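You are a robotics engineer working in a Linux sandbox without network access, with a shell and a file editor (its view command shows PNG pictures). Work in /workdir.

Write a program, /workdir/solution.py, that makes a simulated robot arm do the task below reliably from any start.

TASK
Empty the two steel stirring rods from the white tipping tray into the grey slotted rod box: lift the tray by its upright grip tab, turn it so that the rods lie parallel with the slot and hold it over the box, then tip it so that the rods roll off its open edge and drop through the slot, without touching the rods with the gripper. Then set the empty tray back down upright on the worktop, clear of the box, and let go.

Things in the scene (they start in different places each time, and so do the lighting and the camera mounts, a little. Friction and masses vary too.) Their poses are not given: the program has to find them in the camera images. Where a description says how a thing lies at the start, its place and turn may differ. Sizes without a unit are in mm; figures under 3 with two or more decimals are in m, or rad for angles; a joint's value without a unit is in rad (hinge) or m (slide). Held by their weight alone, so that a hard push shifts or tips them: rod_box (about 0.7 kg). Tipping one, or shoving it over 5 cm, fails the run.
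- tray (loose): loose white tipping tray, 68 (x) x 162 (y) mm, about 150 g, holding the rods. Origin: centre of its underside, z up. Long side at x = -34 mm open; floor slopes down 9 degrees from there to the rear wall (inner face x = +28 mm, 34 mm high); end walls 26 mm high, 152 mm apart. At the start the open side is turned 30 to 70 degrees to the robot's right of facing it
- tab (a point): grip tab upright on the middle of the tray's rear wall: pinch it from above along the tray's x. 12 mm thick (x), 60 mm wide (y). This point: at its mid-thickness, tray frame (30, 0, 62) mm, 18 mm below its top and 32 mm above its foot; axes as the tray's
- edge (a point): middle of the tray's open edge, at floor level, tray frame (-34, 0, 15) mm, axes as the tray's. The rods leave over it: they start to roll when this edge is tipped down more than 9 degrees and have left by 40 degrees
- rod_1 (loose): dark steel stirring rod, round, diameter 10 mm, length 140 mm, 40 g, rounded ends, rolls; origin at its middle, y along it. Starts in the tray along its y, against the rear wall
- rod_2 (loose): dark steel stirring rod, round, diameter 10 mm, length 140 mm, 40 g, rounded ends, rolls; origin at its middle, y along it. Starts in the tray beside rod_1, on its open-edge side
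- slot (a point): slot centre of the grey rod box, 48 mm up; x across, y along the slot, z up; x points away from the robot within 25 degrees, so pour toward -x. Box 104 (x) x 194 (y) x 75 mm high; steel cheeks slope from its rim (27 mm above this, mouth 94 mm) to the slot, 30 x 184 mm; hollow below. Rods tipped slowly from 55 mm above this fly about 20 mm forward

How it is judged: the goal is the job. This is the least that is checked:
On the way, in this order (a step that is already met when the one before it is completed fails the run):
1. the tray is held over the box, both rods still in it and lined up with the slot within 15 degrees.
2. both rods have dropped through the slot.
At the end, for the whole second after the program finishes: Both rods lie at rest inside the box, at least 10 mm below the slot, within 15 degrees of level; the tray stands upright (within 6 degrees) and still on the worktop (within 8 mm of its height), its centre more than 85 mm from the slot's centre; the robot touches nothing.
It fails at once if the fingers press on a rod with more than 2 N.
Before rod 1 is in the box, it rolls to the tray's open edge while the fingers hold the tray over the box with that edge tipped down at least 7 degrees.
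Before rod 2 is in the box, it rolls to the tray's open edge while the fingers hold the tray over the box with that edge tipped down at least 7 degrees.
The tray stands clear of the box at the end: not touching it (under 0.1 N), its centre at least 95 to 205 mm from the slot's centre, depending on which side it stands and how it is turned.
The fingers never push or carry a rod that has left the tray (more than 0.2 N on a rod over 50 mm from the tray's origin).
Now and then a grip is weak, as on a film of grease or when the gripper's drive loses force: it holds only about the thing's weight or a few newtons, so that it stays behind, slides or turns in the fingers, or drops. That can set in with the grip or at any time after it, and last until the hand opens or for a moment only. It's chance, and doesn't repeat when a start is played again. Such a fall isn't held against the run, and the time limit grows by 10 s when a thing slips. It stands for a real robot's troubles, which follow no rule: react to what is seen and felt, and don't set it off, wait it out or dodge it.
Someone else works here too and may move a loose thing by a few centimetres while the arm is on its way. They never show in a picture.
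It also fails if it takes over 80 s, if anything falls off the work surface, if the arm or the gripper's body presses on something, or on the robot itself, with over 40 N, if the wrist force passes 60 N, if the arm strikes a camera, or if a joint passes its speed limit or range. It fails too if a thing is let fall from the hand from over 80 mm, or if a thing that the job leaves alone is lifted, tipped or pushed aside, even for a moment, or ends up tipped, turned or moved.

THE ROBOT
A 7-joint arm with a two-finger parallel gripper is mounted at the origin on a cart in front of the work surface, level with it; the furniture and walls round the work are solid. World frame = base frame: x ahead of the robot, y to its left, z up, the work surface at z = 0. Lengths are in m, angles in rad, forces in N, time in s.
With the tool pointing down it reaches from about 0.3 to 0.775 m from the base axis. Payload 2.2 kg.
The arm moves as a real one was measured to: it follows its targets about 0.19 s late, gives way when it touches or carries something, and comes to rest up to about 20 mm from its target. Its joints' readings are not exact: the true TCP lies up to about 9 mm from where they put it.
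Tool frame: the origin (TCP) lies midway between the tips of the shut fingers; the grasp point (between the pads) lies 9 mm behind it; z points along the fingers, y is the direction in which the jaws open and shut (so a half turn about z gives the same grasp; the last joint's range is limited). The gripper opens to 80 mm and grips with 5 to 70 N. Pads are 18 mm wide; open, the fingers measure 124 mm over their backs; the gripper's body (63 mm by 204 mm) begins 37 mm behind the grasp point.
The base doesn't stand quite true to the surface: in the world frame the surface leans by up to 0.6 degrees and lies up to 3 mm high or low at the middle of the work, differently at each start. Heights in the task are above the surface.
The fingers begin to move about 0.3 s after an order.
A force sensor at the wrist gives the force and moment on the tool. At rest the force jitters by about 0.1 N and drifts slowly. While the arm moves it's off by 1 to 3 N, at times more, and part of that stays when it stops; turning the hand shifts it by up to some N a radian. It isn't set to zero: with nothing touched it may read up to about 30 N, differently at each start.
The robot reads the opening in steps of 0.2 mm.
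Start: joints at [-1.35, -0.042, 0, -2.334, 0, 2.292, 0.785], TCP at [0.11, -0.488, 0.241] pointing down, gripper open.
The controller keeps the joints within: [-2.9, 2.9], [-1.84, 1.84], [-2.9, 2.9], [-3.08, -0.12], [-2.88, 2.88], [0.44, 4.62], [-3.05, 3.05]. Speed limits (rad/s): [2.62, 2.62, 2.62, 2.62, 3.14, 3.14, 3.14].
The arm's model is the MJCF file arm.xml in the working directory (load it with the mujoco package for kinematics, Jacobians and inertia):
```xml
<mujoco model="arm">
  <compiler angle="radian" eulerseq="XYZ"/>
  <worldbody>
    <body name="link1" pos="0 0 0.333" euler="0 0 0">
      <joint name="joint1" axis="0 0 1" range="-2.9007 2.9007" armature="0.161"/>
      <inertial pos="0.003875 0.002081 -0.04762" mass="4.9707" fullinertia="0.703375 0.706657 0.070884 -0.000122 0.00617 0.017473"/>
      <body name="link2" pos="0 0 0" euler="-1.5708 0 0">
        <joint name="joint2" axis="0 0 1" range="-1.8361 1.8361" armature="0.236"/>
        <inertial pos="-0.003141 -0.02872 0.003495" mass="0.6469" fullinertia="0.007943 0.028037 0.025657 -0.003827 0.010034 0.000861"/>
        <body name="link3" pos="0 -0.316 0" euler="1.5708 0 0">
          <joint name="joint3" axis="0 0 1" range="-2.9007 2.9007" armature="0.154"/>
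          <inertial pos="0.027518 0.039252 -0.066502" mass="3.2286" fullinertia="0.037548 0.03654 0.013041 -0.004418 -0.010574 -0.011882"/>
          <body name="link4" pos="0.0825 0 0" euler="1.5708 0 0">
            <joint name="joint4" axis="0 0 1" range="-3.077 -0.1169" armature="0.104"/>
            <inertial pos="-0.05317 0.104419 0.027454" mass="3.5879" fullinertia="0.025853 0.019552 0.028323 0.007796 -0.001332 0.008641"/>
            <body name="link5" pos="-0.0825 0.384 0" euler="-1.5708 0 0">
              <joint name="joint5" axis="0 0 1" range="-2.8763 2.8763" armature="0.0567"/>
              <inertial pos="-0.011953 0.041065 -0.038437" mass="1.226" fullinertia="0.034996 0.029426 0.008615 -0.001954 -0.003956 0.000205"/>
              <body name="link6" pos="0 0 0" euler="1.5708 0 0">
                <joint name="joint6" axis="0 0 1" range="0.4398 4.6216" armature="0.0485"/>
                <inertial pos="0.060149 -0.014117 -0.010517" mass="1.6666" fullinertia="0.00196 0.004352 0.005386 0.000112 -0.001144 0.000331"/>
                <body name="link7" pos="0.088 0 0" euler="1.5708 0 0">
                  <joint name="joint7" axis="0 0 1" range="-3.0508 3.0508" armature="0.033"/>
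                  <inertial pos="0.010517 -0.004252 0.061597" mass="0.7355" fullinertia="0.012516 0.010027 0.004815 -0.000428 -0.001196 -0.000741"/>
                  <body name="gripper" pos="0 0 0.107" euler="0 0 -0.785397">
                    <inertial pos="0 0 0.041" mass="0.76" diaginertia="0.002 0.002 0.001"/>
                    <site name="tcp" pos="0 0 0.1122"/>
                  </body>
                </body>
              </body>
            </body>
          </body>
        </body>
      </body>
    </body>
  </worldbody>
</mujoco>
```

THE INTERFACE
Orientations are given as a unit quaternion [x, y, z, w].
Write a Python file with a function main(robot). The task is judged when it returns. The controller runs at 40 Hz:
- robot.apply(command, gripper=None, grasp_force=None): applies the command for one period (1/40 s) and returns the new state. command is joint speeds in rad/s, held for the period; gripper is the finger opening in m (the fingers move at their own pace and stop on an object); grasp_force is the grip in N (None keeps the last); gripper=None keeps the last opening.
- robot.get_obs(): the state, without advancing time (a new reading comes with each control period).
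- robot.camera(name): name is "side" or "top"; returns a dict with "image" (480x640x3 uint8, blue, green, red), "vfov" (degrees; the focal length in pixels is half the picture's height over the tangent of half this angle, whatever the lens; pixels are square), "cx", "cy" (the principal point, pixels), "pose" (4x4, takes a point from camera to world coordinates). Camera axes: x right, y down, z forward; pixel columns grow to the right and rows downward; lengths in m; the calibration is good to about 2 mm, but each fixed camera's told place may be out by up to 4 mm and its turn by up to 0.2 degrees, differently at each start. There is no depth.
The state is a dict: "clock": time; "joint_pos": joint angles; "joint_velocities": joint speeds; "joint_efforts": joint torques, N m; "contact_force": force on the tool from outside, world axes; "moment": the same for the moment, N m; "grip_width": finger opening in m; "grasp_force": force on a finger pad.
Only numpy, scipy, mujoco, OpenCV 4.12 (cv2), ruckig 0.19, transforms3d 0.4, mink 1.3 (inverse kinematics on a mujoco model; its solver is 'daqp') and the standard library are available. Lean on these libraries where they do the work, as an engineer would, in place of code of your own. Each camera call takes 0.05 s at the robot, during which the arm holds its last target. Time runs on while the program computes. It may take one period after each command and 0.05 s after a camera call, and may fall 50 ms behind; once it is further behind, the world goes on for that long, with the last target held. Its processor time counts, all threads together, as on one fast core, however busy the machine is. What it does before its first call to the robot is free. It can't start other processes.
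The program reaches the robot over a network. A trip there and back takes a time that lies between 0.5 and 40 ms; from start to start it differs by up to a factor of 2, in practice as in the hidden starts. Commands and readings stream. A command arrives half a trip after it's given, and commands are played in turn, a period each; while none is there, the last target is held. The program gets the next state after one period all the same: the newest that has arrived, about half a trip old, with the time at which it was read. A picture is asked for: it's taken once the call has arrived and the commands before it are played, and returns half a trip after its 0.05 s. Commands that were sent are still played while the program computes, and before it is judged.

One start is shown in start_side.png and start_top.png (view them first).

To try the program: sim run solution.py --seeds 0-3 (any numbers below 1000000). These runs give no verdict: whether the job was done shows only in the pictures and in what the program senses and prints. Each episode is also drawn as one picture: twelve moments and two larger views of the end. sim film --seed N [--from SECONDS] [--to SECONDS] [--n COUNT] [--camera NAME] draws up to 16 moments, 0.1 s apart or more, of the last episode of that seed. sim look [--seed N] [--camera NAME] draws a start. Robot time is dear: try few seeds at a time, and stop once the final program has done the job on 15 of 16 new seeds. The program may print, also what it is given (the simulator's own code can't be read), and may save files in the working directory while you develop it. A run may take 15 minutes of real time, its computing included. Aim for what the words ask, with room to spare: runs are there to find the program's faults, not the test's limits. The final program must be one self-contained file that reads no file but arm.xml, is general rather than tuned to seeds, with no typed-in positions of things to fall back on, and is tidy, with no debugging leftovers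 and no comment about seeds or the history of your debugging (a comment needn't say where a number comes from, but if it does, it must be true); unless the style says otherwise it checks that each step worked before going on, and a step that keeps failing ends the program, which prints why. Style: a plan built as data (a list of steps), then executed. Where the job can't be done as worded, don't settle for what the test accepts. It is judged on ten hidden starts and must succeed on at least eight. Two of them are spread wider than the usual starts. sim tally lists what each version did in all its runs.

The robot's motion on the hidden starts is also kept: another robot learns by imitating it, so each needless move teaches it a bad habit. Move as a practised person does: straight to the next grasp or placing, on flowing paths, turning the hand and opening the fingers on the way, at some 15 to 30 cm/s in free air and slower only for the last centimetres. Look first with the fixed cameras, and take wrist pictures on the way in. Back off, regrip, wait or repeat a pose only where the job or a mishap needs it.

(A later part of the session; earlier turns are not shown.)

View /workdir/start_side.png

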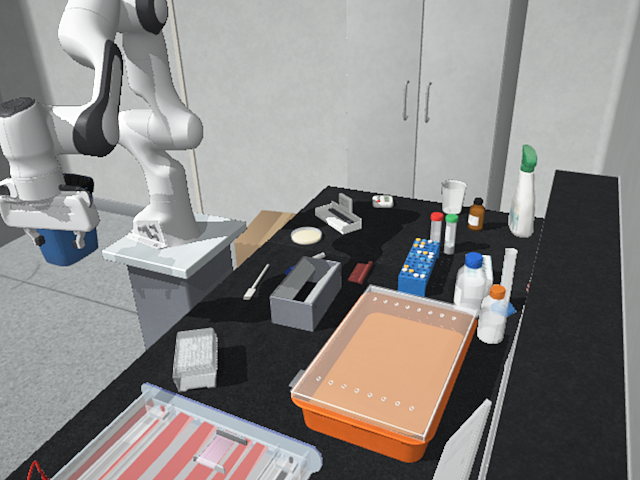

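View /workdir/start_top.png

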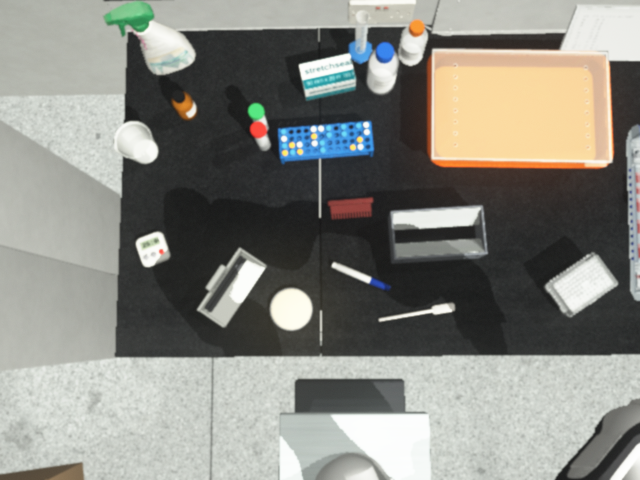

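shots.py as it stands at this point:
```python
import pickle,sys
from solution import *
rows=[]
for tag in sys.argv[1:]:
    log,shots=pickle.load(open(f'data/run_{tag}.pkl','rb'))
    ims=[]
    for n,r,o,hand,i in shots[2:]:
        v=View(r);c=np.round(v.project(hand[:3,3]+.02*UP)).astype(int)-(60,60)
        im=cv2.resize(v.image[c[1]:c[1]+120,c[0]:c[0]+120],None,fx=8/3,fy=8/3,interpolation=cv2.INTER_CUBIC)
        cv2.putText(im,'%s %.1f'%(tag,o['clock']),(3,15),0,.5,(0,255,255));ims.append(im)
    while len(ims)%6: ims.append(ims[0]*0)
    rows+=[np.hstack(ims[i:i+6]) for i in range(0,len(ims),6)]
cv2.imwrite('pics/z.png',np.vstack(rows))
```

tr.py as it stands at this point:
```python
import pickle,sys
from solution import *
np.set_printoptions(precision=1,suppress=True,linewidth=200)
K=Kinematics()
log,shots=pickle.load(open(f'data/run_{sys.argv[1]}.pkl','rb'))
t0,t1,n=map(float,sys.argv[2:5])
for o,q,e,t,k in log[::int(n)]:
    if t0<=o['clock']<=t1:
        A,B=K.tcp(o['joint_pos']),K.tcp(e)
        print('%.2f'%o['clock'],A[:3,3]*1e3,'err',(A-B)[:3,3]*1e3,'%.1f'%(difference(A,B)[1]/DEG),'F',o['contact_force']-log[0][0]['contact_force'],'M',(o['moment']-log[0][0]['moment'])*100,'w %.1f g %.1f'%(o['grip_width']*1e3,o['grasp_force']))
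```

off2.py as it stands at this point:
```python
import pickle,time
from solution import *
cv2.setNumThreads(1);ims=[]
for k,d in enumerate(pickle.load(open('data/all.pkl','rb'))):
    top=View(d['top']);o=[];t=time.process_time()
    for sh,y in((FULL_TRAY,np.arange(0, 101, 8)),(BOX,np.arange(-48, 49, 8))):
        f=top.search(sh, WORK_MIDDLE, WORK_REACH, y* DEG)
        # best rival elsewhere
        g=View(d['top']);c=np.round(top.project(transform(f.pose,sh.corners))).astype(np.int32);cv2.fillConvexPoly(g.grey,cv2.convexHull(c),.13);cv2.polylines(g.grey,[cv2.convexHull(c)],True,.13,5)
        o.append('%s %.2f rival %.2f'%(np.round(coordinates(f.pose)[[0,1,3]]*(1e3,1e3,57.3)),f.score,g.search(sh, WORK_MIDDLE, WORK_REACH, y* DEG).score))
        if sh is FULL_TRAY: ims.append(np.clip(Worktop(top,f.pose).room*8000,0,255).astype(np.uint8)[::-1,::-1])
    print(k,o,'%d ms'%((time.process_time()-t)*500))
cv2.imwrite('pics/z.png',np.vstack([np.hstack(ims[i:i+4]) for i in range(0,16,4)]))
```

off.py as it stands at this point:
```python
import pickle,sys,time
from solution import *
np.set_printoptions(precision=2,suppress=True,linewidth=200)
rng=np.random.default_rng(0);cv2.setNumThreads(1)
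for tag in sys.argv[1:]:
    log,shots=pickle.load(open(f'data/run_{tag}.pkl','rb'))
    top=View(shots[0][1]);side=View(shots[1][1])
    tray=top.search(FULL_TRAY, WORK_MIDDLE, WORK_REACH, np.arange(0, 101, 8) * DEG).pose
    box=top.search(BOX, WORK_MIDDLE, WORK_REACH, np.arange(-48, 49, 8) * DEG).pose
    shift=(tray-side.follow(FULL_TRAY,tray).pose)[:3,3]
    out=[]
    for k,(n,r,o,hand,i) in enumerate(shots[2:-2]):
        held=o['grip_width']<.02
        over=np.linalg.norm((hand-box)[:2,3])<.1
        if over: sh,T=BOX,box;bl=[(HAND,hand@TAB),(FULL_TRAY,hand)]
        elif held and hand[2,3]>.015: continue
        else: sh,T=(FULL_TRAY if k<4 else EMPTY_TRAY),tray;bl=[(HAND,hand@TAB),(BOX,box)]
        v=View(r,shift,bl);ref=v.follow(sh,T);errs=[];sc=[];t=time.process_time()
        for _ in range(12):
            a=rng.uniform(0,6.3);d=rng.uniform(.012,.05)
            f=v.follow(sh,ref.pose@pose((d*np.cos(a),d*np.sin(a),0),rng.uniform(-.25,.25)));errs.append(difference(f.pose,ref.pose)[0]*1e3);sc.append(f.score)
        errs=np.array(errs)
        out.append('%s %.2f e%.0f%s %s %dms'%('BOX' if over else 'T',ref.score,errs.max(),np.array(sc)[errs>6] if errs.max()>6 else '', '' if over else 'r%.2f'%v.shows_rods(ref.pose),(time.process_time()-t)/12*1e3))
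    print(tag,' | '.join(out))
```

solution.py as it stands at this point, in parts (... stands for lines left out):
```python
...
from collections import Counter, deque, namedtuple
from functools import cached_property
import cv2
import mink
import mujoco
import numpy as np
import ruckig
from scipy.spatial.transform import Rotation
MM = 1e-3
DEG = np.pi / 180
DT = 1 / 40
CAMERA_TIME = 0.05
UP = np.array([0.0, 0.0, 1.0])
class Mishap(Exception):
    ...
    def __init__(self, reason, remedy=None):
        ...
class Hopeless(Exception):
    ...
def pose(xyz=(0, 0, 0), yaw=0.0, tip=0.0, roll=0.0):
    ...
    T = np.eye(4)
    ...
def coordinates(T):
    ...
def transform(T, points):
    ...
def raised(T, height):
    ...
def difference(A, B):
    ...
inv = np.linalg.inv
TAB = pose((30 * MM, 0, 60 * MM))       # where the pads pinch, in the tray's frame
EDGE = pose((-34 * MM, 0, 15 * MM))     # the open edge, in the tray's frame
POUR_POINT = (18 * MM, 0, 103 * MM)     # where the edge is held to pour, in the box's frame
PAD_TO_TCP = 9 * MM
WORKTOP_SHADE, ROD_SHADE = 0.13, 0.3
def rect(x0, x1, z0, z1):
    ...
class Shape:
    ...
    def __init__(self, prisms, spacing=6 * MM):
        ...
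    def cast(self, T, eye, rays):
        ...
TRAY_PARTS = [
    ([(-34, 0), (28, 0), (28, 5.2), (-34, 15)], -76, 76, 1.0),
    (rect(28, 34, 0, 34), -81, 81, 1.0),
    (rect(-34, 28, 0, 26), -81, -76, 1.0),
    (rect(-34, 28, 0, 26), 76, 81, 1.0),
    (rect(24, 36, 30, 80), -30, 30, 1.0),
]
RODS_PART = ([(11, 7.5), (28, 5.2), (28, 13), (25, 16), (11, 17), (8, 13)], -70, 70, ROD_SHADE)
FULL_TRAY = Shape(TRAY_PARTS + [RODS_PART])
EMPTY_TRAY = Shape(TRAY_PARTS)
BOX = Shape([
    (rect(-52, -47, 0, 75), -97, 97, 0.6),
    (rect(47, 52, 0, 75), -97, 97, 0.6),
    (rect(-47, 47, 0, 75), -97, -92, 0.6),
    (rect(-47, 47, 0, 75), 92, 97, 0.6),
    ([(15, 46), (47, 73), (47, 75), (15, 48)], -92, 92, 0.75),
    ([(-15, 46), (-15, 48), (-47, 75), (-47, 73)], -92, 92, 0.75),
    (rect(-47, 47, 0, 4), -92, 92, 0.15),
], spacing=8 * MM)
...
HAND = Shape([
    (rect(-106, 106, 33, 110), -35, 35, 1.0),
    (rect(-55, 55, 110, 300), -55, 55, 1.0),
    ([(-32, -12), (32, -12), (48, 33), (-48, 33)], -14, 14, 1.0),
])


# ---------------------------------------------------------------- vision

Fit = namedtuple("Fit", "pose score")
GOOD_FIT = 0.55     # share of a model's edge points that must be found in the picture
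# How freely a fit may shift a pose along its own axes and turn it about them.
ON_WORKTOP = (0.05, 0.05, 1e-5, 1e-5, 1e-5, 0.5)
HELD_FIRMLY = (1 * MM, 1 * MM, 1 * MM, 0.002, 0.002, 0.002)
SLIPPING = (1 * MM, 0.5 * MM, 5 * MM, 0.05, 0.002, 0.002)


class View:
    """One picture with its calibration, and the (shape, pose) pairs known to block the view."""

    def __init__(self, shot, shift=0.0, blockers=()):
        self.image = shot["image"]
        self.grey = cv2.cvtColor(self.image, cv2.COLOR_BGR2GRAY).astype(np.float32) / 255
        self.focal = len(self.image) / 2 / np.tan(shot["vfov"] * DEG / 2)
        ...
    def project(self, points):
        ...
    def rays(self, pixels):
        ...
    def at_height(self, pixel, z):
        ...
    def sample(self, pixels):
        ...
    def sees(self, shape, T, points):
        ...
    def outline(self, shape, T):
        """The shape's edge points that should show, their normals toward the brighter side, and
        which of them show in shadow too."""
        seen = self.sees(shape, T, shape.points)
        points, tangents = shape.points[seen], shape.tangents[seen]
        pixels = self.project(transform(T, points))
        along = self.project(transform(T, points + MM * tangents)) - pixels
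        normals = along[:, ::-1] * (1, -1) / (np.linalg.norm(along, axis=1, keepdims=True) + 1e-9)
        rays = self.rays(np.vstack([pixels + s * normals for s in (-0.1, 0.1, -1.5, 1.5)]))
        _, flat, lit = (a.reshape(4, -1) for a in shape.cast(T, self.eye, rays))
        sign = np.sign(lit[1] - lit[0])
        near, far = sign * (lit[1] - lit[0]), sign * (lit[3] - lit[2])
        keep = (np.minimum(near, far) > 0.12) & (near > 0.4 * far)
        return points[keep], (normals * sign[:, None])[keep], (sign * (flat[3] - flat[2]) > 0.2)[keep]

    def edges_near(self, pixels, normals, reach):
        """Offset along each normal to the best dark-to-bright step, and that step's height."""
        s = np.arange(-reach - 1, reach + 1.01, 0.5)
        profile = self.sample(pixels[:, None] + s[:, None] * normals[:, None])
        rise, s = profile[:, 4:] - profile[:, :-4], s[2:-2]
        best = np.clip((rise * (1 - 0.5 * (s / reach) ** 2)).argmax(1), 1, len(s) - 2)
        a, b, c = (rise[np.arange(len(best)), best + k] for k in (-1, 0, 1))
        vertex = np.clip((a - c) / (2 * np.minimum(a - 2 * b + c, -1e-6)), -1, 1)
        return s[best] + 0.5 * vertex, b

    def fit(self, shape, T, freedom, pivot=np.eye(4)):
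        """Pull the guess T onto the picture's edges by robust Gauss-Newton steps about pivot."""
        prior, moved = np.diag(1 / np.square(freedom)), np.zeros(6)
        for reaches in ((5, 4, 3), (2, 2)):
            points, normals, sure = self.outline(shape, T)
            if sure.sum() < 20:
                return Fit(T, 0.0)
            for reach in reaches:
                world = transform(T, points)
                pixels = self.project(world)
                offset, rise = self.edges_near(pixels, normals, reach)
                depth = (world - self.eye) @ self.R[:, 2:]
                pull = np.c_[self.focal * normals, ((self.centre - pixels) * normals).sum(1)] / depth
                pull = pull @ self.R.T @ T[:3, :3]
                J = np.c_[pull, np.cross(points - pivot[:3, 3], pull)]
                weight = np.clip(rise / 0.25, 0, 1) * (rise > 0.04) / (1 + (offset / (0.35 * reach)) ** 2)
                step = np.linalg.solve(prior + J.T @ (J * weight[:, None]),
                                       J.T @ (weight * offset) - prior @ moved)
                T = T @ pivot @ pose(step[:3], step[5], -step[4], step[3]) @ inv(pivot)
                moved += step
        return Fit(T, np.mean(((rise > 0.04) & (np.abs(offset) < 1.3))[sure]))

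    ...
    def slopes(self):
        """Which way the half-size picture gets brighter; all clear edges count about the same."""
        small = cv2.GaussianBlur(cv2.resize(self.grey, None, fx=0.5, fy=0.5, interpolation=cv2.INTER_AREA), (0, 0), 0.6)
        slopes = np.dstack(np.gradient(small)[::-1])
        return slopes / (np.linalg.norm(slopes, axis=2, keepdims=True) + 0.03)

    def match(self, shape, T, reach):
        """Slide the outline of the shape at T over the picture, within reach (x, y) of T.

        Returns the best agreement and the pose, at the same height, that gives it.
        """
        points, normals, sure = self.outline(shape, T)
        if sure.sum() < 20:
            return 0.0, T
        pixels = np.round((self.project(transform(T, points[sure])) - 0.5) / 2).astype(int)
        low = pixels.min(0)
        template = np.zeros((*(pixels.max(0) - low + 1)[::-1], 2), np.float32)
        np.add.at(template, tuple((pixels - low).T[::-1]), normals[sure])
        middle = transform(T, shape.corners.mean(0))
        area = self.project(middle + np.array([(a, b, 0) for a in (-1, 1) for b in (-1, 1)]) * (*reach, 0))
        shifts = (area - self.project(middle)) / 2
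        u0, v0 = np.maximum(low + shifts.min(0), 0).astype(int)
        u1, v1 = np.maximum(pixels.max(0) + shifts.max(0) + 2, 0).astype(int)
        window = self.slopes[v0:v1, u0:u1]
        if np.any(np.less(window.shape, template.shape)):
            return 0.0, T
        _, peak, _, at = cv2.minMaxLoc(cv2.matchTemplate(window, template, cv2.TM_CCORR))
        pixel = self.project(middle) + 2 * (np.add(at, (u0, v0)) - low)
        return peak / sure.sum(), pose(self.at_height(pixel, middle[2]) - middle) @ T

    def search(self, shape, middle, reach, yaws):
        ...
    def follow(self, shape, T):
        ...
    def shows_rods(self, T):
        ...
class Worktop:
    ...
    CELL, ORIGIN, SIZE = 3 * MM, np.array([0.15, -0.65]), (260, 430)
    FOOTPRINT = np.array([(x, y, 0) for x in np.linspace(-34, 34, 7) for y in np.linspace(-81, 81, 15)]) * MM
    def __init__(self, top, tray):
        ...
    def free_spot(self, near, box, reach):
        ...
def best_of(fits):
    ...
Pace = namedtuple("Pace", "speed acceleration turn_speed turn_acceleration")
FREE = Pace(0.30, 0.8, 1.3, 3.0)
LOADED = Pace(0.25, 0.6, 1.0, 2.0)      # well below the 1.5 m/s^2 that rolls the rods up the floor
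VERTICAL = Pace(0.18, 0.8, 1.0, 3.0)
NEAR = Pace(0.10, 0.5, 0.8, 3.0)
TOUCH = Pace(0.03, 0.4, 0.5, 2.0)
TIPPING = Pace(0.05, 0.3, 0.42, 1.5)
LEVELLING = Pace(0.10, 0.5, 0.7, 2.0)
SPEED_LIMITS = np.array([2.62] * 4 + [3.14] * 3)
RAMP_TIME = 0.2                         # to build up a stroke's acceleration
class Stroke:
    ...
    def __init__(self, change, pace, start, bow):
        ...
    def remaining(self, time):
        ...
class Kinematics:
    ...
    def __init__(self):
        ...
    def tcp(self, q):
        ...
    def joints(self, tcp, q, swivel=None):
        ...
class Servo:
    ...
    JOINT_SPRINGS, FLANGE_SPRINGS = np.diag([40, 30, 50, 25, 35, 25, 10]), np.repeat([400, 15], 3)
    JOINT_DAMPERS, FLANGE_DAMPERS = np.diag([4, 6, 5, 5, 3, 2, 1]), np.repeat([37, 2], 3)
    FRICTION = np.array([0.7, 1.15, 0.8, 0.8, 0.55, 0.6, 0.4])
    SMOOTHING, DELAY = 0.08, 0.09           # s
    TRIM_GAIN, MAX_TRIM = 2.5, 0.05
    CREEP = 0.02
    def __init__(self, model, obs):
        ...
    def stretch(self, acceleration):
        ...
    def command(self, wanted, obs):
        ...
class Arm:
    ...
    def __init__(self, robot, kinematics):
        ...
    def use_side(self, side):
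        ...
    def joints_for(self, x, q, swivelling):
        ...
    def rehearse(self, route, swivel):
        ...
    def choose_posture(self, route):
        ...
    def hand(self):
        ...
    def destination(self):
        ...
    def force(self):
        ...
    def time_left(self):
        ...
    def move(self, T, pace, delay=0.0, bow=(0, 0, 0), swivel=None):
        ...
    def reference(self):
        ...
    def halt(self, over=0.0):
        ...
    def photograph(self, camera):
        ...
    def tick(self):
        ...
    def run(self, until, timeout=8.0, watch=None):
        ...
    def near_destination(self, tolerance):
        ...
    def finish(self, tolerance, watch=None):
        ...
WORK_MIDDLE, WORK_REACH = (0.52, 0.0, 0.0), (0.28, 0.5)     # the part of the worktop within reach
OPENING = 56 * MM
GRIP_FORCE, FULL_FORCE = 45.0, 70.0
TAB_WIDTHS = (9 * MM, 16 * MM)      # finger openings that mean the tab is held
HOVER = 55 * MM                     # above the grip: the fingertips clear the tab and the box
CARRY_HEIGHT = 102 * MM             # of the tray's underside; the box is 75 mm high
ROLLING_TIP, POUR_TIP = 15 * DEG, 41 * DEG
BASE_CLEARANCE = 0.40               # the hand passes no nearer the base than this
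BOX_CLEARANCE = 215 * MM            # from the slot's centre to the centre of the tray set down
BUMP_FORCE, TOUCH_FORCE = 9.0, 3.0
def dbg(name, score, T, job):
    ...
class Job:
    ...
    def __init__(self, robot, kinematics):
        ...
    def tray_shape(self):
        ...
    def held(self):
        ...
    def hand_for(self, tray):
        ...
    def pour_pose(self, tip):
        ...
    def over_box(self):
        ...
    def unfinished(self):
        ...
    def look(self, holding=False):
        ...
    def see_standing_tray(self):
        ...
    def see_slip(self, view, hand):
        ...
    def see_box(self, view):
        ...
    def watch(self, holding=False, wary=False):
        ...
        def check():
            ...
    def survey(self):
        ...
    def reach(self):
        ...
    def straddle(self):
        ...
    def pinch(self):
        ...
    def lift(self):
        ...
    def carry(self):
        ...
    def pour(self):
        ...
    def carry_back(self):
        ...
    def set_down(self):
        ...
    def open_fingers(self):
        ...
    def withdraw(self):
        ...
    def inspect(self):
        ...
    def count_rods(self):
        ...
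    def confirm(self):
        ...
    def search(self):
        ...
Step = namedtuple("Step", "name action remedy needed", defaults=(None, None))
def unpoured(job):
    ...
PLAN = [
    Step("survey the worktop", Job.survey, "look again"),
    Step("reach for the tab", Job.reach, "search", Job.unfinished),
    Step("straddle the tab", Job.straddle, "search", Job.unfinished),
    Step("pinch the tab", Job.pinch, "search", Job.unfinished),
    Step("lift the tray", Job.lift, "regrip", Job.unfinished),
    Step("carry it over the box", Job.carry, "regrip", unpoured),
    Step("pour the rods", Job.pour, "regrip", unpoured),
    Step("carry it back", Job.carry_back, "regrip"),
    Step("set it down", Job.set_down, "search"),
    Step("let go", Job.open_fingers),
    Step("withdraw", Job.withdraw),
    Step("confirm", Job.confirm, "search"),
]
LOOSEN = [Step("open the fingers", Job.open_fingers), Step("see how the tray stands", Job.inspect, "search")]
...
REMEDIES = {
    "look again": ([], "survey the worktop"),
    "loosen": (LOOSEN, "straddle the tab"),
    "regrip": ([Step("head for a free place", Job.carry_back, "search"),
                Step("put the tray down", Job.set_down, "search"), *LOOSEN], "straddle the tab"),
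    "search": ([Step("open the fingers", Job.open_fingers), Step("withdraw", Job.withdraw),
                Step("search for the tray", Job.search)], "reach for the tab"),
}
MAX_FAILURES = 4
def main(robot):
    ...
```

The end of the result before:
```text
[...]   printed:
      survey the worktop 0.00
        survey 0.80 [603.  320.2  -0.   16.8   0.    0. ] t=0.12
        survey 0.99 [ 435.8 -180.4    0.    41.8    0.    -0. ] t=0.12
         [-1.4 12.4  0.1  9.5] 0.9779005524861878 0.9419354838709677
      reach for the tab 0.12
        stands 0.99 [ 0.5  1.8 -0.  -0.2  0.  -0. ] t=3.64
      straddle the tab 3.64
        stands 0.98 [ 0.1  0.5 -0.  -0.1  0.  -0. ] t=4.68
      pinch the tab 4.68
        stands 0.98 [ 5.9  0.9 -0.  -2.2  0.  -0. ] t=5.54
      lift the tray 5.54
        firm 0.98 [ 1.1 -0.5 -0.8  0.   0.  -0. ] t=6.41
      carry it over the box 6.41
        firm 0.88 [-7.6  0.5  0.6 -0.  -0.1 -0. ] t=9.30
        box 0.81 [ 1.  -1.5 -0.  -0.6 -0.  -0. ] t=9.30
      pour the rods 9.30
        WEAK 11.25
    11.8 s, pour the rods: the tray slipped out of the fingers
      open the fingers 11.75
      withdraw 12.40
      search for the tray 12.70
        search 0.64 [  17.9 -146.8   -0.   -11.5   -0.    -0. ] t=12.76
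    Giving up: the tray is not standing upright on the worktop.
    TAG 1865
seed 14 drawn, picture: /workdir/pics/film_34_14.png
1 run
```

```bash
cd /workdir; python shots.py 1807 1826 1846 1865; python tr.py 1807 5.4 7.5 2
```

View /workdir/pics/z.png

```text
5.46 [536.8 198.8  50.9] err [ 1.1  0.5 -0.1] 0.1 F [-0.2 -0.1  0.6] M [-1.4 -0.5 -0.5] w 11.7 g 44.8
5.51 [536.8 198.7  50.9] err [ 1.1  0.4 -0.1] 0.1 F [-0.4 -0.1  0.8] M [-6.4 -1.6 -0.2] w 11.7 g 44.8
5.56 [536.8 198.8  50.9] err [ 1.1  0.5 -0.1] 0.1 F [-0.  -0.4  0.8] M [-4.2 -0.2  0.2] w 11.7 g 44.8
5.61 [536.8 198.8  50.9] err [ 1.   0.5 -0.1] 0.1 F [-0.2 -0.4  0.8] M [-5.4 -1.3 -0.4] w 11.7 g 44.8
5.66 [536.8 198.8  51. ] err [ 1.1  0.5 -0.4] 0.1 F [ 0.2 -0.2  0.3] M [-4.2 -2.8  0.4] w 11.7 g 44.8
5.71 [536.8 198.8  51.1] err [ 1.1  0.5 -1.1] 0.1 F [-0.  -0.5 -2.4] M [-0.4 -3.5  1.2] w 11.7 g 44.8
5.76 [537.1 199.   51.8] err [ 1.4  0.7 -2.1] 0.2 F [ 0.2 -0.8 -3. ] M [ 0.1 -4.8  1.9] w 11.7 g 44.8
5.81 [537.4 199.2  54. ] err [ 1.6  0.9 -3. ] 0.3 F [-0.2 -0.7 -1.4] M [-1.1  0.9  0.7] w 12.9 g 0.0
5.86 [537.6 199.4  58.3] err [ 1.8  1.1 -3.2] 0.3 F [ 0.4 -0.7 -0.3] M [-0.6 -2.4  2.1] w 15.0 g 0.0
5.91 [537.8 199.6  64.9] err [ 1.9  1.2 -2.6] 0.3 F [ 0.7  0.9 -0.8] M [-2.1 -1.8  2.5] w 15.6 g 0.0
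5.96 [537.9 199.7  72.6] err [ 1.8  1.3 -1.6] 0.3 F [ 0.3 -0.2  0.4] M [-0.1 -2.9  2.3] w 15.9 g 0.0
6.01 [537.8 199.7  80. ] err [ 1.6  1.3 -0.3] 0.3 F [ 0.5 -0.1  0.8] M [-2.  -2.7  2.1] w 15.9 g 0.0
6.06 [537.4 199.6  85.6] err [1.3 1.2 0.8] 0.3 F [0.3 0.2 1.8] M [-0.8 -3.4  1.9] w 15.9 g 0.0
6.11 [536.9 199.5  89.2] err [0.8 1.  1.7] 0.3 F [-0.1  0.1  1.7] M [-1.2 -2.3  1.8] w 15.9 g 0.0
6.16 [536.3 199.2  91.3] err [0.1 0.7 2.4] 0.2 F [ 0.3 -0.2  1.1] M [-2.9 -1.4  2.6] w 15.9 g 0.0
6.21 [535.6 199.   92.2] err [-0.5  0.5  2.7] 0.2 F [-0.   0.1  1.2] M [-2.5  1.1  1.2] w 13.2 g 0.0
6.26 [535.1 198.8  92. ] err [-1.1  0.3  2.7] 0.2 F [0.5 0.  0.6] M [-0.5 -7.5  2.7] w 9.0 g 0.0
6.31 [534.3 198.5  90.9] err [-1.8  0.   2.8] 0.1 F [-0.1 -0.3  0.7] M [-2.3  0.3  2.4] w 4.4 g 0.0
6.36 [533.6 198.2  89. ] err [-2.7 -0.3  2.8] 0.2 F [ 0.  -0.6  1. ] M [-1.8 -0.7  1.5] w 1.5 g 0.0
6.41 [532.7 197.9  86.2] err [-3.6 -0.6  2.7] 0.4 F [-0. -0.  1.] M [-1.4 -1.3  3. ] w 0.6 g 0.0
6.46 [532.3 197.8  82.7] err [-4.  -0.8  2.5] 0.5 F [-0.4 -0.5 -0. ] M [-1.3 -1.3  2. ] w 0.4 g 0.0
6.51 [532.1 197.7  78.7] err [-4.3 -0.9  2.1] 0.5 F [-0.5  0.3  0.1] M [-1.3 -1.5  2.8] w 0.4 g 0.0
6.56 [532.3 197.8  74.5] err [-4.3 -0.9  1.6] 0.4 F [-13.   -3.8  50.1] M [-28.8 216.5   5.6] w 0.4 g 33.8
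6.61 [535.5 199.   74.9] err [-1.1  0.3  5.4] 0.2 F [-0.4  0.1  6.4] M [-5.9  7.7  4.4] w 0.4 g 2.8
6.66 [537.1 199.6  74.9] err [0.4 0.9 8.6] 0.3 F [-0.5 -0.1  7.8] M [-5.4  8.8  0.6] w 0.4 g 3.6
6.71 [538.3 200.   75. ] err [ 1.6  1.3 11.4] 0.5 F [ 0.4 -0.2  6.1] M [-6.9  3.9  1.6] w 0.4 g 3.1
6.76 [538.8 200.2  74.9] err [ 2.1  1.5 13.1] 0.5 F [-0.4 -0.1  7.6] M [-11.4   8.4   2.4] w 0.4 g 3.7
6.81 [539.1 200.4  75. ] err [ 2.4  1.6 13.9] 0.6 F [-0.2 -0.   7.3] M [-10.3   7.4   1.4] w 0.4 g 3.5
6.86 [539.3 200.4  75. ] err [ 2.5  1.6 14. ] 0.6 F [-0.5 -0.5  6.9] M [-9.4 10.5  1.2] w 0.4 g 3.3
6.91 [539.3 200.4  75. ] err [ 2.5  1.6 13.4] 0.6 F [ 0.  -0.3  7.1] M [-8.7  8.4  2.1] w 0.6 g 3.3
6.96 [539.3 200.4  75. ] err [ 2.5  1.6 12.1] 0.6 F [-0.4 -0.3  6.2] M [-3.   7.8  2.1] w 3.3 g 3.0
7.01 [539.3 200.4  75. ] err [ 2.5  1.6 10.3] 0.6 F [-0.4  0.2  4.9] M [3.7 5.3 3.6] w 7.3 g 2.4
7.06 [539.3 200.4  75. ] err [2.5 1.6 8.3] 0.6 F [-0.3  0.6  3.4] M [9.9 6.1 3.1] w 12.1 g 1.5
7.11 [539.  200.3  74.8] err [2.2 1.6 6.1] 0.6 F [-0.5  0.5  3.6] M [13.5  3.7  2.7] w 17.1 g 1.6
7.16 [538.6 200.2  74.6] err [1.9 1.5 4.1] 0.5 F [-0.5  0.6  4.1] M [13.   0.1  3.4] w 21.9 g 1.8
7.21 [538.3 200.1  74.3] err [1.6 1.4 2.5] 0.5 F [-0.2  0.6  4.1] M [16.5 -2.   3.6] w 26.9 g 1.7
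7.26 [537.9 200.1  74. ] err [1.1 1.3 1.4] 0.5 F [0.1 0.8 3.7] M [17.3 -4.1  3.7] w 31.9 g 1.6
7.38 [536.8 199.7  73.2] err [ 0.1  1.  -0.3] 0.3 F [-0.  1.  2.] M [18.3 -2.8  3.6] w 43.6 g 1.1
7.42 [536.3 199.5  72.8] err [-0.5  0.8 -0.7] 0.3 F [-0.3  0.8  2. ] M [17.9 -1.   4.5] w 48.6 g 0.8
7.47 [535.8 199.4  72.4] err [-1.   0.6 -1.2] 0.2 F [-0.1  0.8  2. ] M [21.2 -1.7  4.6] w 53.2 g 0.9
```

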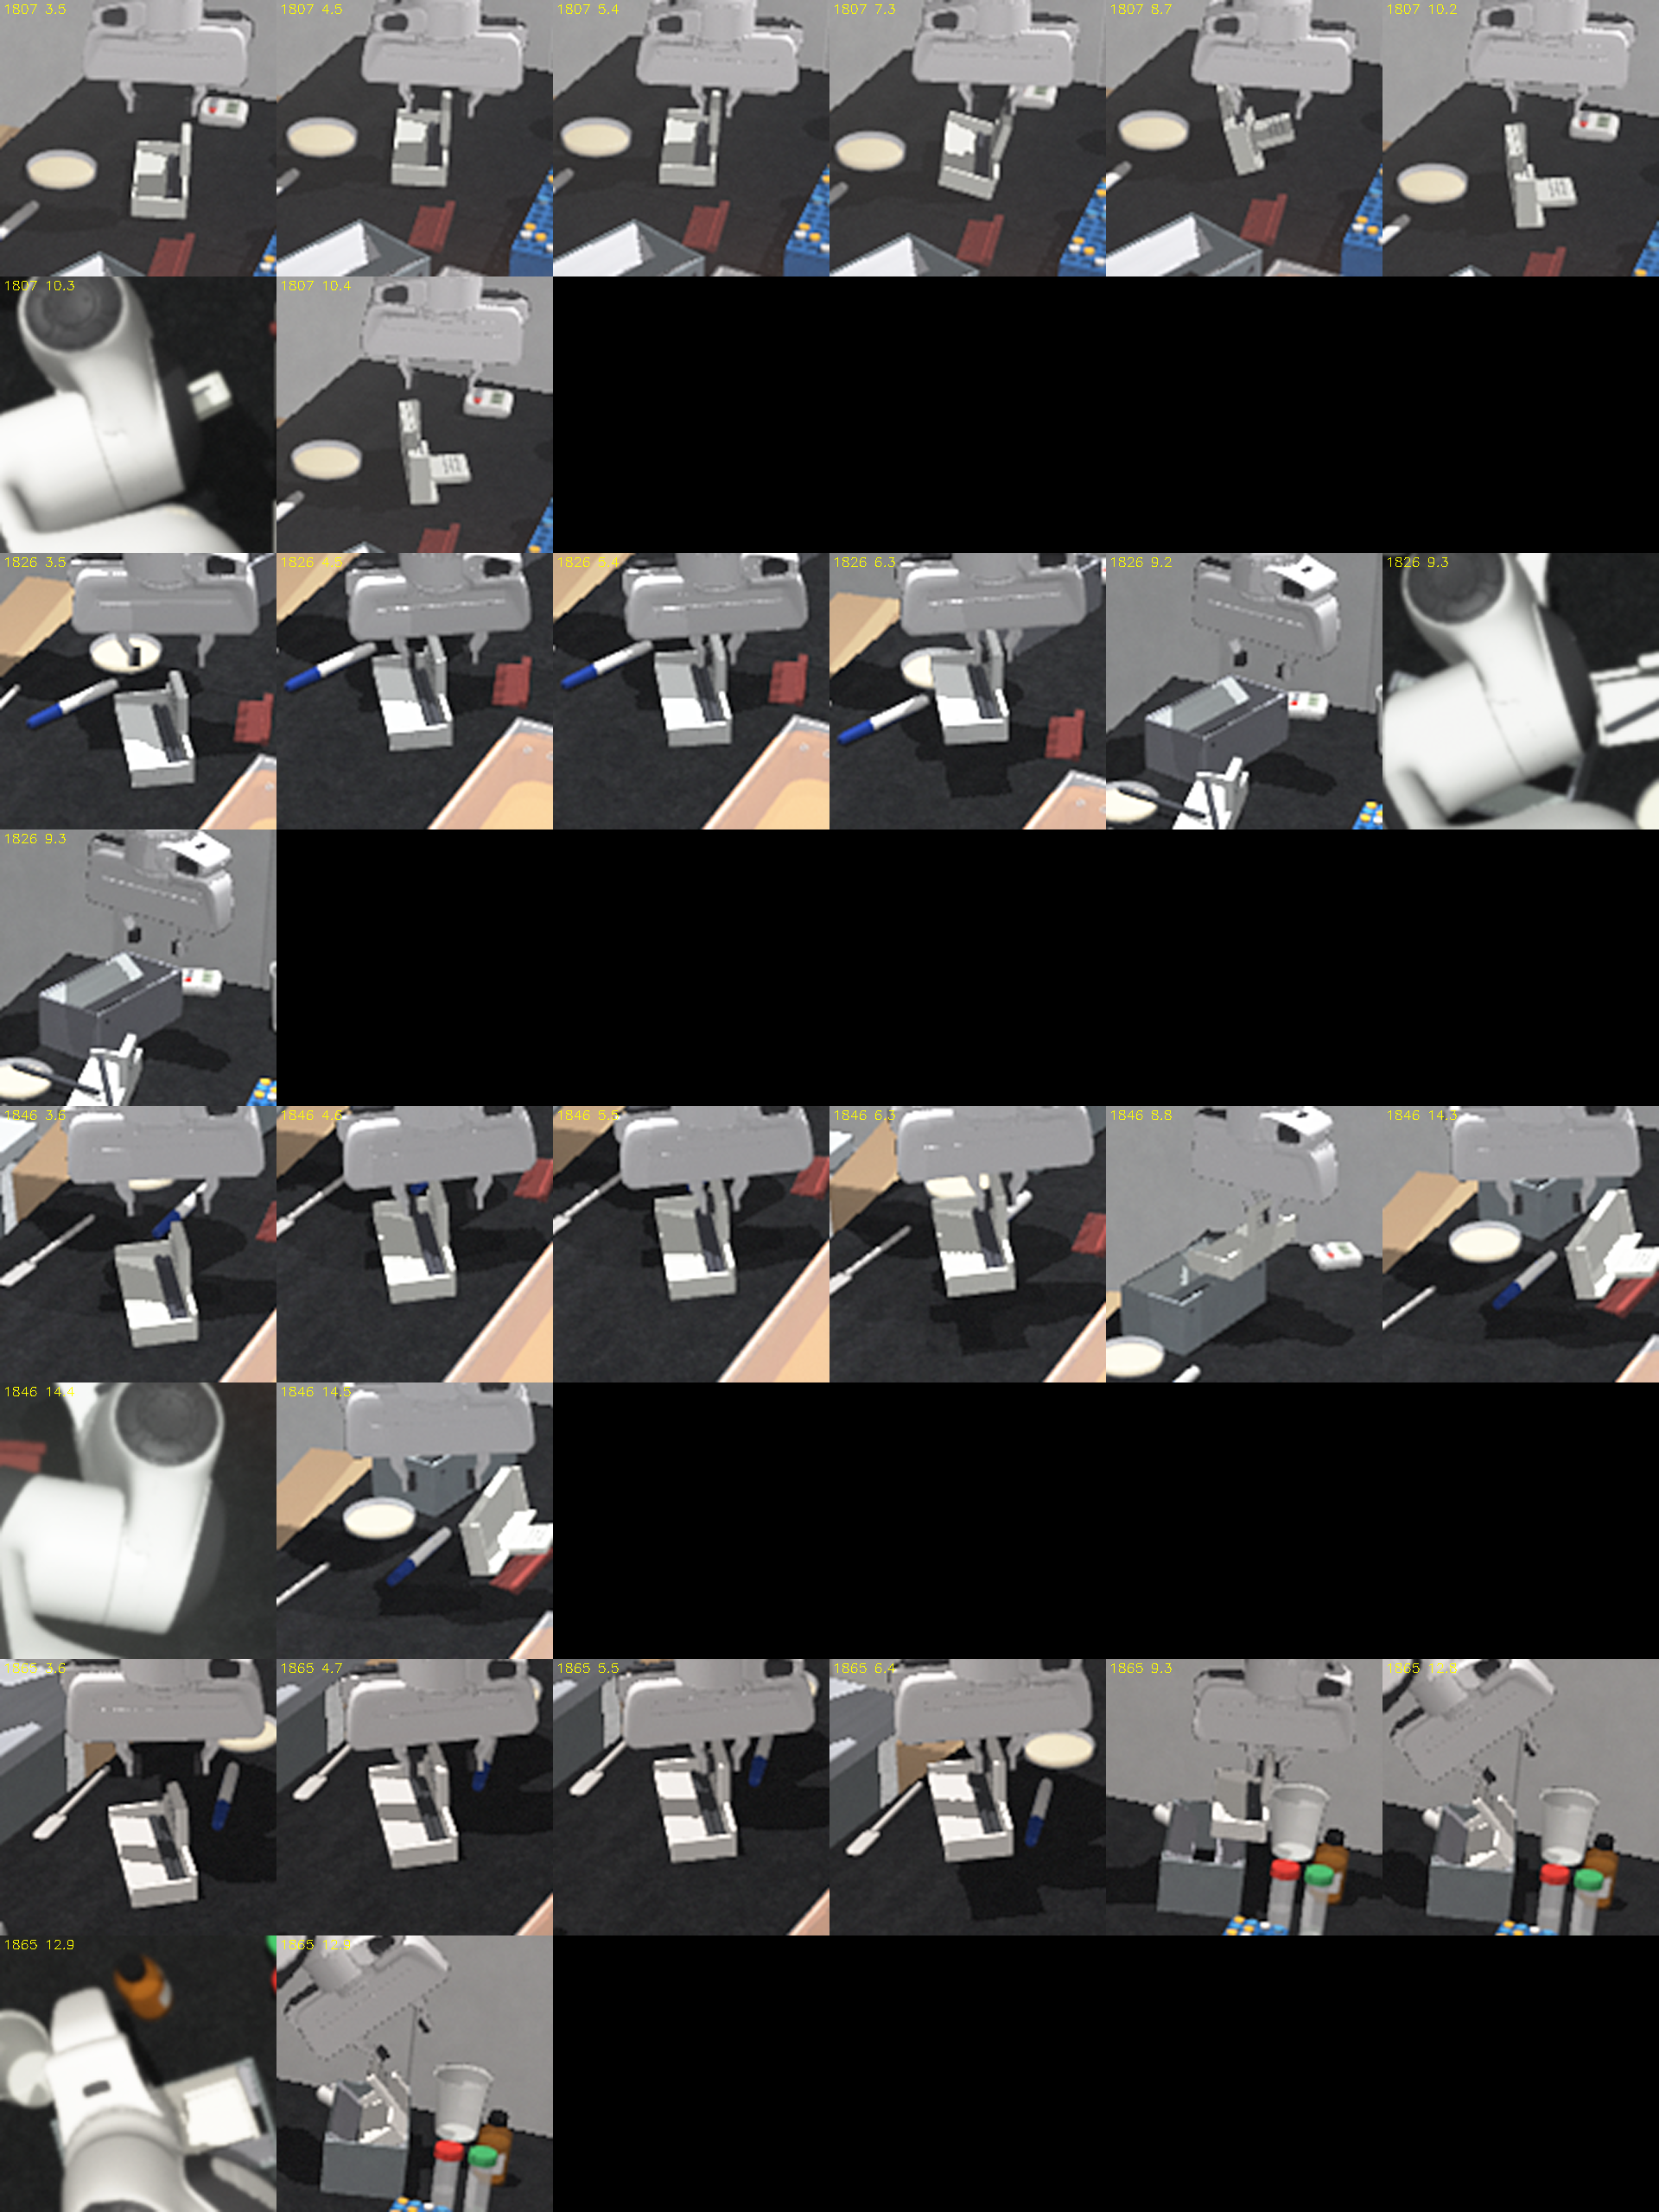

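```bash
cd /workdir; cat > dbox.py <<'E'
import pickle,sys
from solution import *
np.set_printoptions(precision=2,suppress=True,linewidth=200)
log,shots=pickle.load(open(f'data/run_{sys.argv[1]}.pkl','rb'))
top=View(shots[0][1]);side=View(shots[1][1])
box=top.search(BOX, WORK_MIDDLE, WORK_REACH, np.arange(-48, 49, 8) * DEG).pose
shift=(box-side.follow(BOX,box).pose)[:3,3]
new=View(shots[-2][1]).follow(BOX,box);print(coordinates(inv(box)@new.pose)*1e3,new.score)
n,r,o,hand,i=shots[int(sys.argv[2])]
v=View(r,shift,[(HAND,hand@TAB),(FULL_TRAY,hand)])
for y in np.arange(-24,25,8)*DEG:
    p,T=v.match(BOX,pose(box[:3,3],coordinates(box)[3]+y),(.07,.07));f=v.fit(BOX,T,ON_WORKTOP);print('%.2f'%p,coordinates(inv(box)@T)[[0,1,3]]*1e3,coordinates(inv(box)@f.pose)[[0,1,3]]*1e3,f.score)
f=v.fit(BOX,new.pose,ON_WORKTOP);print(f.score)
ims=[]
for vv,TT in((v,f.pose),(View(shots[1][1],shift),box)):
    p,nn,sure=vv.outline(BOX,TT);px=vv.project(transform(TT,p));c0=np.round(px.mean(0)).astype(int)-60
    im=cv2.resize(vv.image[c0[1]:c0[1]+120,c0[0]:c0[0]+120],None,fx=8,fy=8,interpolation=cv2.INTER_CUBIC)
    for q,s in zip(px,sure): cv2.circle(im,tuple(np.round((q-c0+.5)*8-.5).astype(int)),2,(0,0,255) if s else (0,255,0),-1)
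    ims.append(im)
cv2.imwrite('pics/z.png',np.hstack(ims))
E
python dbox.py 1846 6
```

View /workdir/pics/z.png

```text
[-12.08 -29.58  -0.     0.56  -0.     0.  ] 0.9209039548022598
0.24 [  -9.45 -123.86 -418.88] [  -9.84 -116.98 -408.24] 0.3246753246753247
0.32 [ -19.76 -130.26 -279.25] [ -20.29 -118.31 -171.45] 0.379746835443038
0.38 [  -9.45 -123.86 -139.63] [ -18.21 -116.8  -130.17] 0.46153846153846156
0.39 [  -4.3  -120.66   -0.  ] [ -14.28 -114.47  -39.96] 0.3037974683544304
0.22 [ -14.6  -127.06  139.63] [ -16.2  -117.44  -71.45] 0.34177215189873417
0.25 [ -28.18 -119.31  279.25] [ -28.76 -120.52  312.53] 0.14705882352941177
0.21 [ -28.18 -119.31  418.88] [ -27.73 -117.37  499.07] 0.25
0.6025641025641025
```

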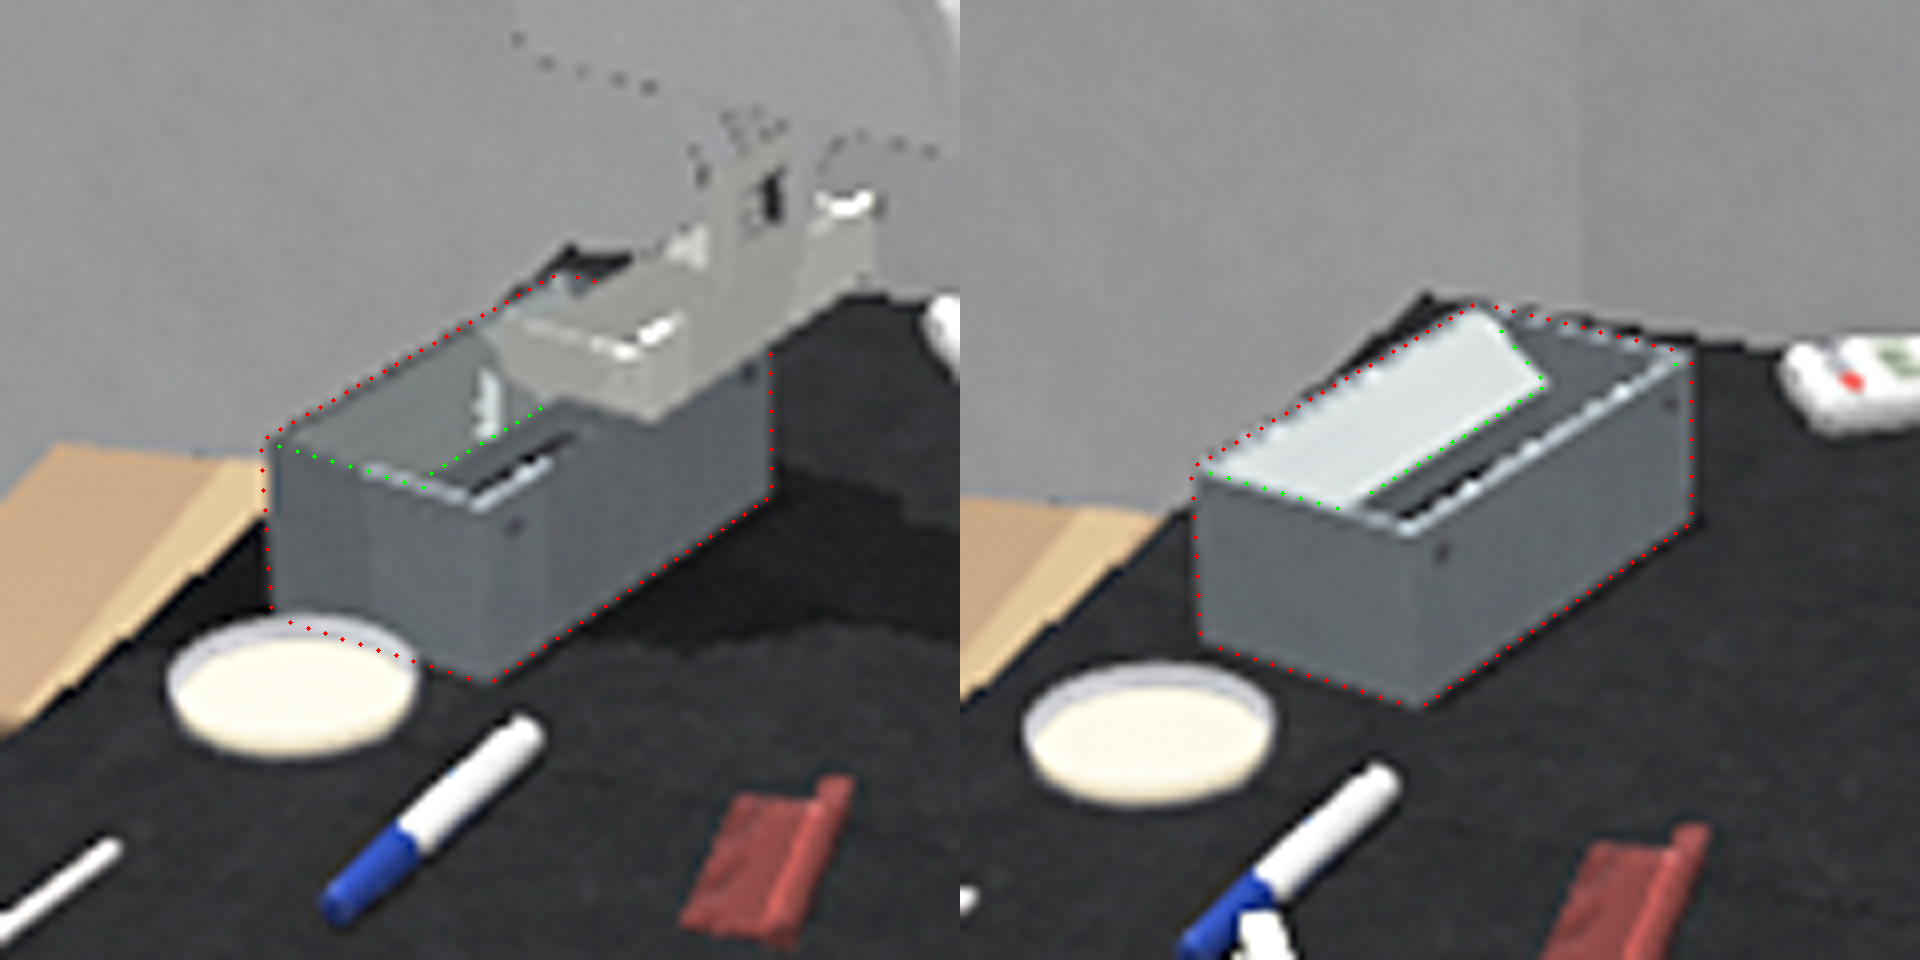

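```bash
cd /workdir; python - <<'E'
s=open('/workdir/solution.py').read()
def rep(a,b):
    global s
    assert s.count(a)==1,(a,s.count(a)); s=s.replace(a,b)
rep('''        """The shape's edge points that should show, their normals toward the brighter side, and
        which of them show in shadow too."""
''','''        """The edge points of the shape at T that should show in the picture."""
''')
rep('''        _, flat, lit = (a.reshape(4, -1)''','''        depth, flat, lit = (a.reshape(4, -1)''')
rep('''        return points[keep], (normals * sign[:, None])[keep], (sign * (flat[3] - flat[2]) > 0.2)[keep]
''','''        sure, outer = sign * (flat[3] - flat[2]) > 0.2, np.isinf(depth[:2]).any(0)
        return Outline(points[keep], (normals * sign[:, None])[keep], sure[keep], outer[keep])
''')
rep('''Fit = namedtuple("Fit", "pose score")
''','''Fit = namedtuple("Fit", "pose score")
# Edge points; their normals in the picture, toward the brighter side; which of them show in
# shadow too; and which border on the background, which may be brighter than the worktop.
Outline = namedtuple("Outline", "points normals sure outer")
''')
rep('''    def edges_near(self, pixels, normals, reach):
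        """Offset along each normal to the best dark-to-bright step, and that step's height."""''','''    def edges_near(self, pixels, normals, outer, reach):
        """Offset along each normal to the best step in brightness, and that step's height."""''')
rep('''        best = np.clip((rise''','''        rise = np.maximum(rise, -0.4 * rise * outer[:, None])
        best = np.clip((rise''')
rep("points, normals, sure = self.outline(shape, T)\n            if","points, normals, sure, outer = self.outline(shape, T)\n            if")
rep("self.edges_near(pixels, normals, reach)","self.edges_near(pixels, normals, outer, reach)")
rep("points, normals, sure = self.outline(shape, T)\n        if","points, normals, sure, _ = self.outline(shape, T)\n        if")
rep('''        """Which way the half-size picture gets brighter; all clear edges count about the same."""
        small = cv2.GaussianBlur(cv2.resize(self.grey, None, fx=0.5, fy=0.5, interpolation=cv2.INTER_AREA), (0, 0), 0.6)
        slopes = np.dstack(np.gradient(small)[::-1])
        return slopes / (np.linalg.norm(slopes, axis=2, keepdims=True) + 0.03)
''','''        """The directions of the edges in the half-size picture."""
        small = cv2.resize(self.grey, None, fx=0.5, fy=0.5, interpolation=cv2.INTER_AREA)
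        down, right = np.gradient(cv2.GaussianBlur(small, (0, 0), 0.6))
        return directions(right, down)
''')
rep('''class View:''','''def directions(x, y):
    """Slopes coded so that all clear edges count alike, and an edge of reversed contrast not against."""
    size = np.hypot(x, y) + 1e-6
    x, y = x / size, y / size
    return np.stack([x, y, x * x - y * y, 2 * x * y], -1) * (size / (size + 0.03))[..., None]


class View:''')
rep("[::-1], 2), np.float32)","[::-1], 4), np.float32)")
rep("normals[sure])\n","directions(*normals[sure].T))\n")
rep('''        _, peak, _, at = cv2.minMaxLoc(cv2.matchTemplate(window, template, cv2.TM_CCORR))
''','''        agreement = cv2.matchTemplate(window, template, cv2.TM_CCORR)
        allowed = cv2.convexHull(np.round(low + shifts - (u0, v0)).astype(np.int32))
        _, peak, _, at = cv2.minMaxLoc(agreement, cv2.fillConvexPoly(np.zeros(agreement.shape, np.uint8), allowed, 1))
''')
open('/workdir/solution.py','w').write(s)
E
sed -i 's/p,nn,sure=/p,nn,sure,_=/' dbox.py; python dbox.py 1846 6
sed -i 's/d=rng.uniform(.012,.05)/d=rng.uniform(.012,.045)/' off.py
OMP_NUM_THREADS=1 python off.py 1548 1549 1554 1555 1582 1585 1588 1607 1297 1298 1302 1846 1865; OMP_NUM_THREADS=1 python off2.py
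```

```text
[-12.08 -29.63  -0.     0.58  -0.     0.  ] 0.9209039548022598
0.26 [  12.24   61.83 -418.88] [   7.71   73.95 -277.46] 0.3055555555555556
0.34 [  -1.04   35.29 -279.25] [  -3.41   34.04 -174.62] 0.41333333333333333
0.61 [ -12.92  -25.56 -139.63] [-12.32 -29.21  -7.77] 0.8974358974358975
0.72 [ -4.32 -37.58   0.  ] [-12.29 -29.29  -7.73] 0.8974358974358975
0.53 [-18.3  -28.88 139.63] [-12.32 -29.27  -6.51] 0.8974358974358975
0.46 [-14.15   9.12 279.25] [-12.25  -9.42  91.36] 0.5212765957446809
0.36 [ 22.32 -21.12 418.88] [ 17.41 -24.34 389.13] 0.32653061224489793
0.8974358974358975
1548 T 0.89 e1 r1.00 31ms | T 0.94 e0 r1.00 31ms | T 0.96 e0 r1.00 30ms | BOX 0.73 e0  36ms | BOX 0.74 e0  37ms | T 0.92 e1 r0.00 27ms
1549 T 0.97 e1 r1.00 35ms | T 0.98 e0 r1.00 34ms | T 1.00 e0 r1.00 33ms | BOX 0.94 e1  34ms | BOX 0.94 e1  34ms | T 1.00 e0 r0.00 35ms
1554 T 1.00 e0 r1.00 31ms | T 0.99 e1 r1.00 28ms | T 1.00 e1 r1.00 29ms | BOX 0.98 e0  37ms | T 1.00 e1 r0.00 28ms
1555 T 0.94 e0 r1.00 37ms | T 0.94 e0 r1.00 36ms | T 0.93 e0 r1.00 36ms | BOX 0.92 e0  33ms | T 1.00 e0 r0.00 33ms
1582 T 0.94 e0 r1.00 35ms | T 0.92 e0 r1.00 33ms | T 0.94 e0 r1.00 32ms | BOX 0.97 e0  35ms | T 0.89 e1 r0.00 31ms
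1585 T 0.94 e0 r1.00 34ms | T 0.88 e1 r1.00 33ms | T 0.92 e0 r1.00 37ms | BOX 0.98 e0  35ms | T 0.89 e0 r0.00 34ms
1588 T 0.97 e0 r1.00 34ms | T 0.99 e0 r1.00 33ms | T 0.97 e1 r1.00 35ms | BOX 0.97 e0  36ms | T 0.99 e0 r0.00 28ms
1607 T 1.00 e0 r1.00 36ms | T 1.00 e0 r1.00 35ms | T 1.00 e0 r1.00 32ms | BOX 0.99 e0  35ms | BOX 1.00 e0  35ms | T 1.00 e1 r0.00 35ms
1297 T 0.92 e0 r1.00 41ms | T 0.88 e0 r1.00 36ms | T 0.86 e1 r1.00 34ms | BOX 1.00 e0  33ms
1298 T 1.00 e0 r1.00 34ms | T 1.00 e0 r1.00 32ms | T 1.00 e0 r1.00 31ms | BOX 0.99 e0  38ms
1302 T 0.89 e1 r1.00 34ms | T 0.94 e0 r1.00 30ms | T 0.94 e0 r1.00 30ms | BOX 0.73 e1  36ms
1846 T 0.99 e0 r1.00 35ms | T 1.00 e0 r1.00 33ms | T 0.99 e0 r1.00 35ms | BOX 0.90 e1  35ms | T 0.24 e133[0.38 0.39 0.39 0.33 0.25 0.26 0.2  0.28 0.31 0.29 0.32] r0.00 31ms
1865 T 0.99 e0 r1.00 37ms | T 0.98 e0 r1.00 33ms | T 0.98 e0 r1.00 30ms | BOX 0.97 e0  32ms | BOX 0.79 e5  32ms
0 ['[472. 223.  73.] 0.98 rival 0.58', '[ 492. -180.  -22.] 0.99 rival 0.36'] 306 ms
1 ['[ 418. -266.   52.] 0.95 rival 0.55', '[567. 165.  21.] 0.98 rival 0.31'] 333 ms
2 ['[427. 271.  39.] 0.99 rival 0.51', '[ 602. -138.  -19.] 1.00 rival 0.36'] 293 ms
3 ['[ 483. -311.   36.] 0.93 rival 0.49', '[438. 286.   4.] 0.78 rival 0.43'] 296 ms
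4 ['[503. 254.  21.] 0.97 rival 0.36', '[ 506. -233.  -19.] 0.88 rival 0.34'] 319 ms
5 ['[519. -75.  36.] 0.94 rival 0.60', '[589. 210. -10.] 0.69 rival 0.42'] 286 ms
6 ['[555.  95.  40.] 0.95 rival 0.56', '[ 471. -136.   -6.] 0.80 rival 0.38'] 289 ms
7 ['[ 505. -154.   43.] 0.95 rival 0.49', '[482. 189. -12.] 0.88 rival 0.31'] 306 ms
8 ['[546. 199.  47.] 0.94 rival 0.44', '[ 557. -234.   13.] 0.77 rival 0.32'] 284 ms
9 ['[ 485. -154.   77.] 0.91 rival 0.51', '[448. 118.  13.] 0.80 rival 0.36'] 289 ms
10 ['[559.  89.  40.] 0.98 rival 0.31', '[ 512. -136.  -16.] 0.99 rival 0.31'] 287 ms
11 ['[508. 188.  20.] 0.96 rival 0.61', '[ 567. -213.  -22.] 0.99 rival 0.42'] 339 ms
12 ['[516. -74.  34.] 0.92 rival 0.64', '[445. 296. -15.] 0.98 rival 0.26'] 298 ms
13 ['[ 504. -173.   34.] 0.97 rival 0.36', '[408. 251. -11.] 0.97 rival 0.35'] 295 ms
14 ['[ 436. -180.   42.] 0.98 rival 0.32', '[603. 320.  17.] 0.95 rival 0.26'] 325 ms
15 ['[606. 303.  48.] 0.87 rival 0.53', '[ 469. -238.  -21.] 0.80 rival 0.31'] 340 ms
```

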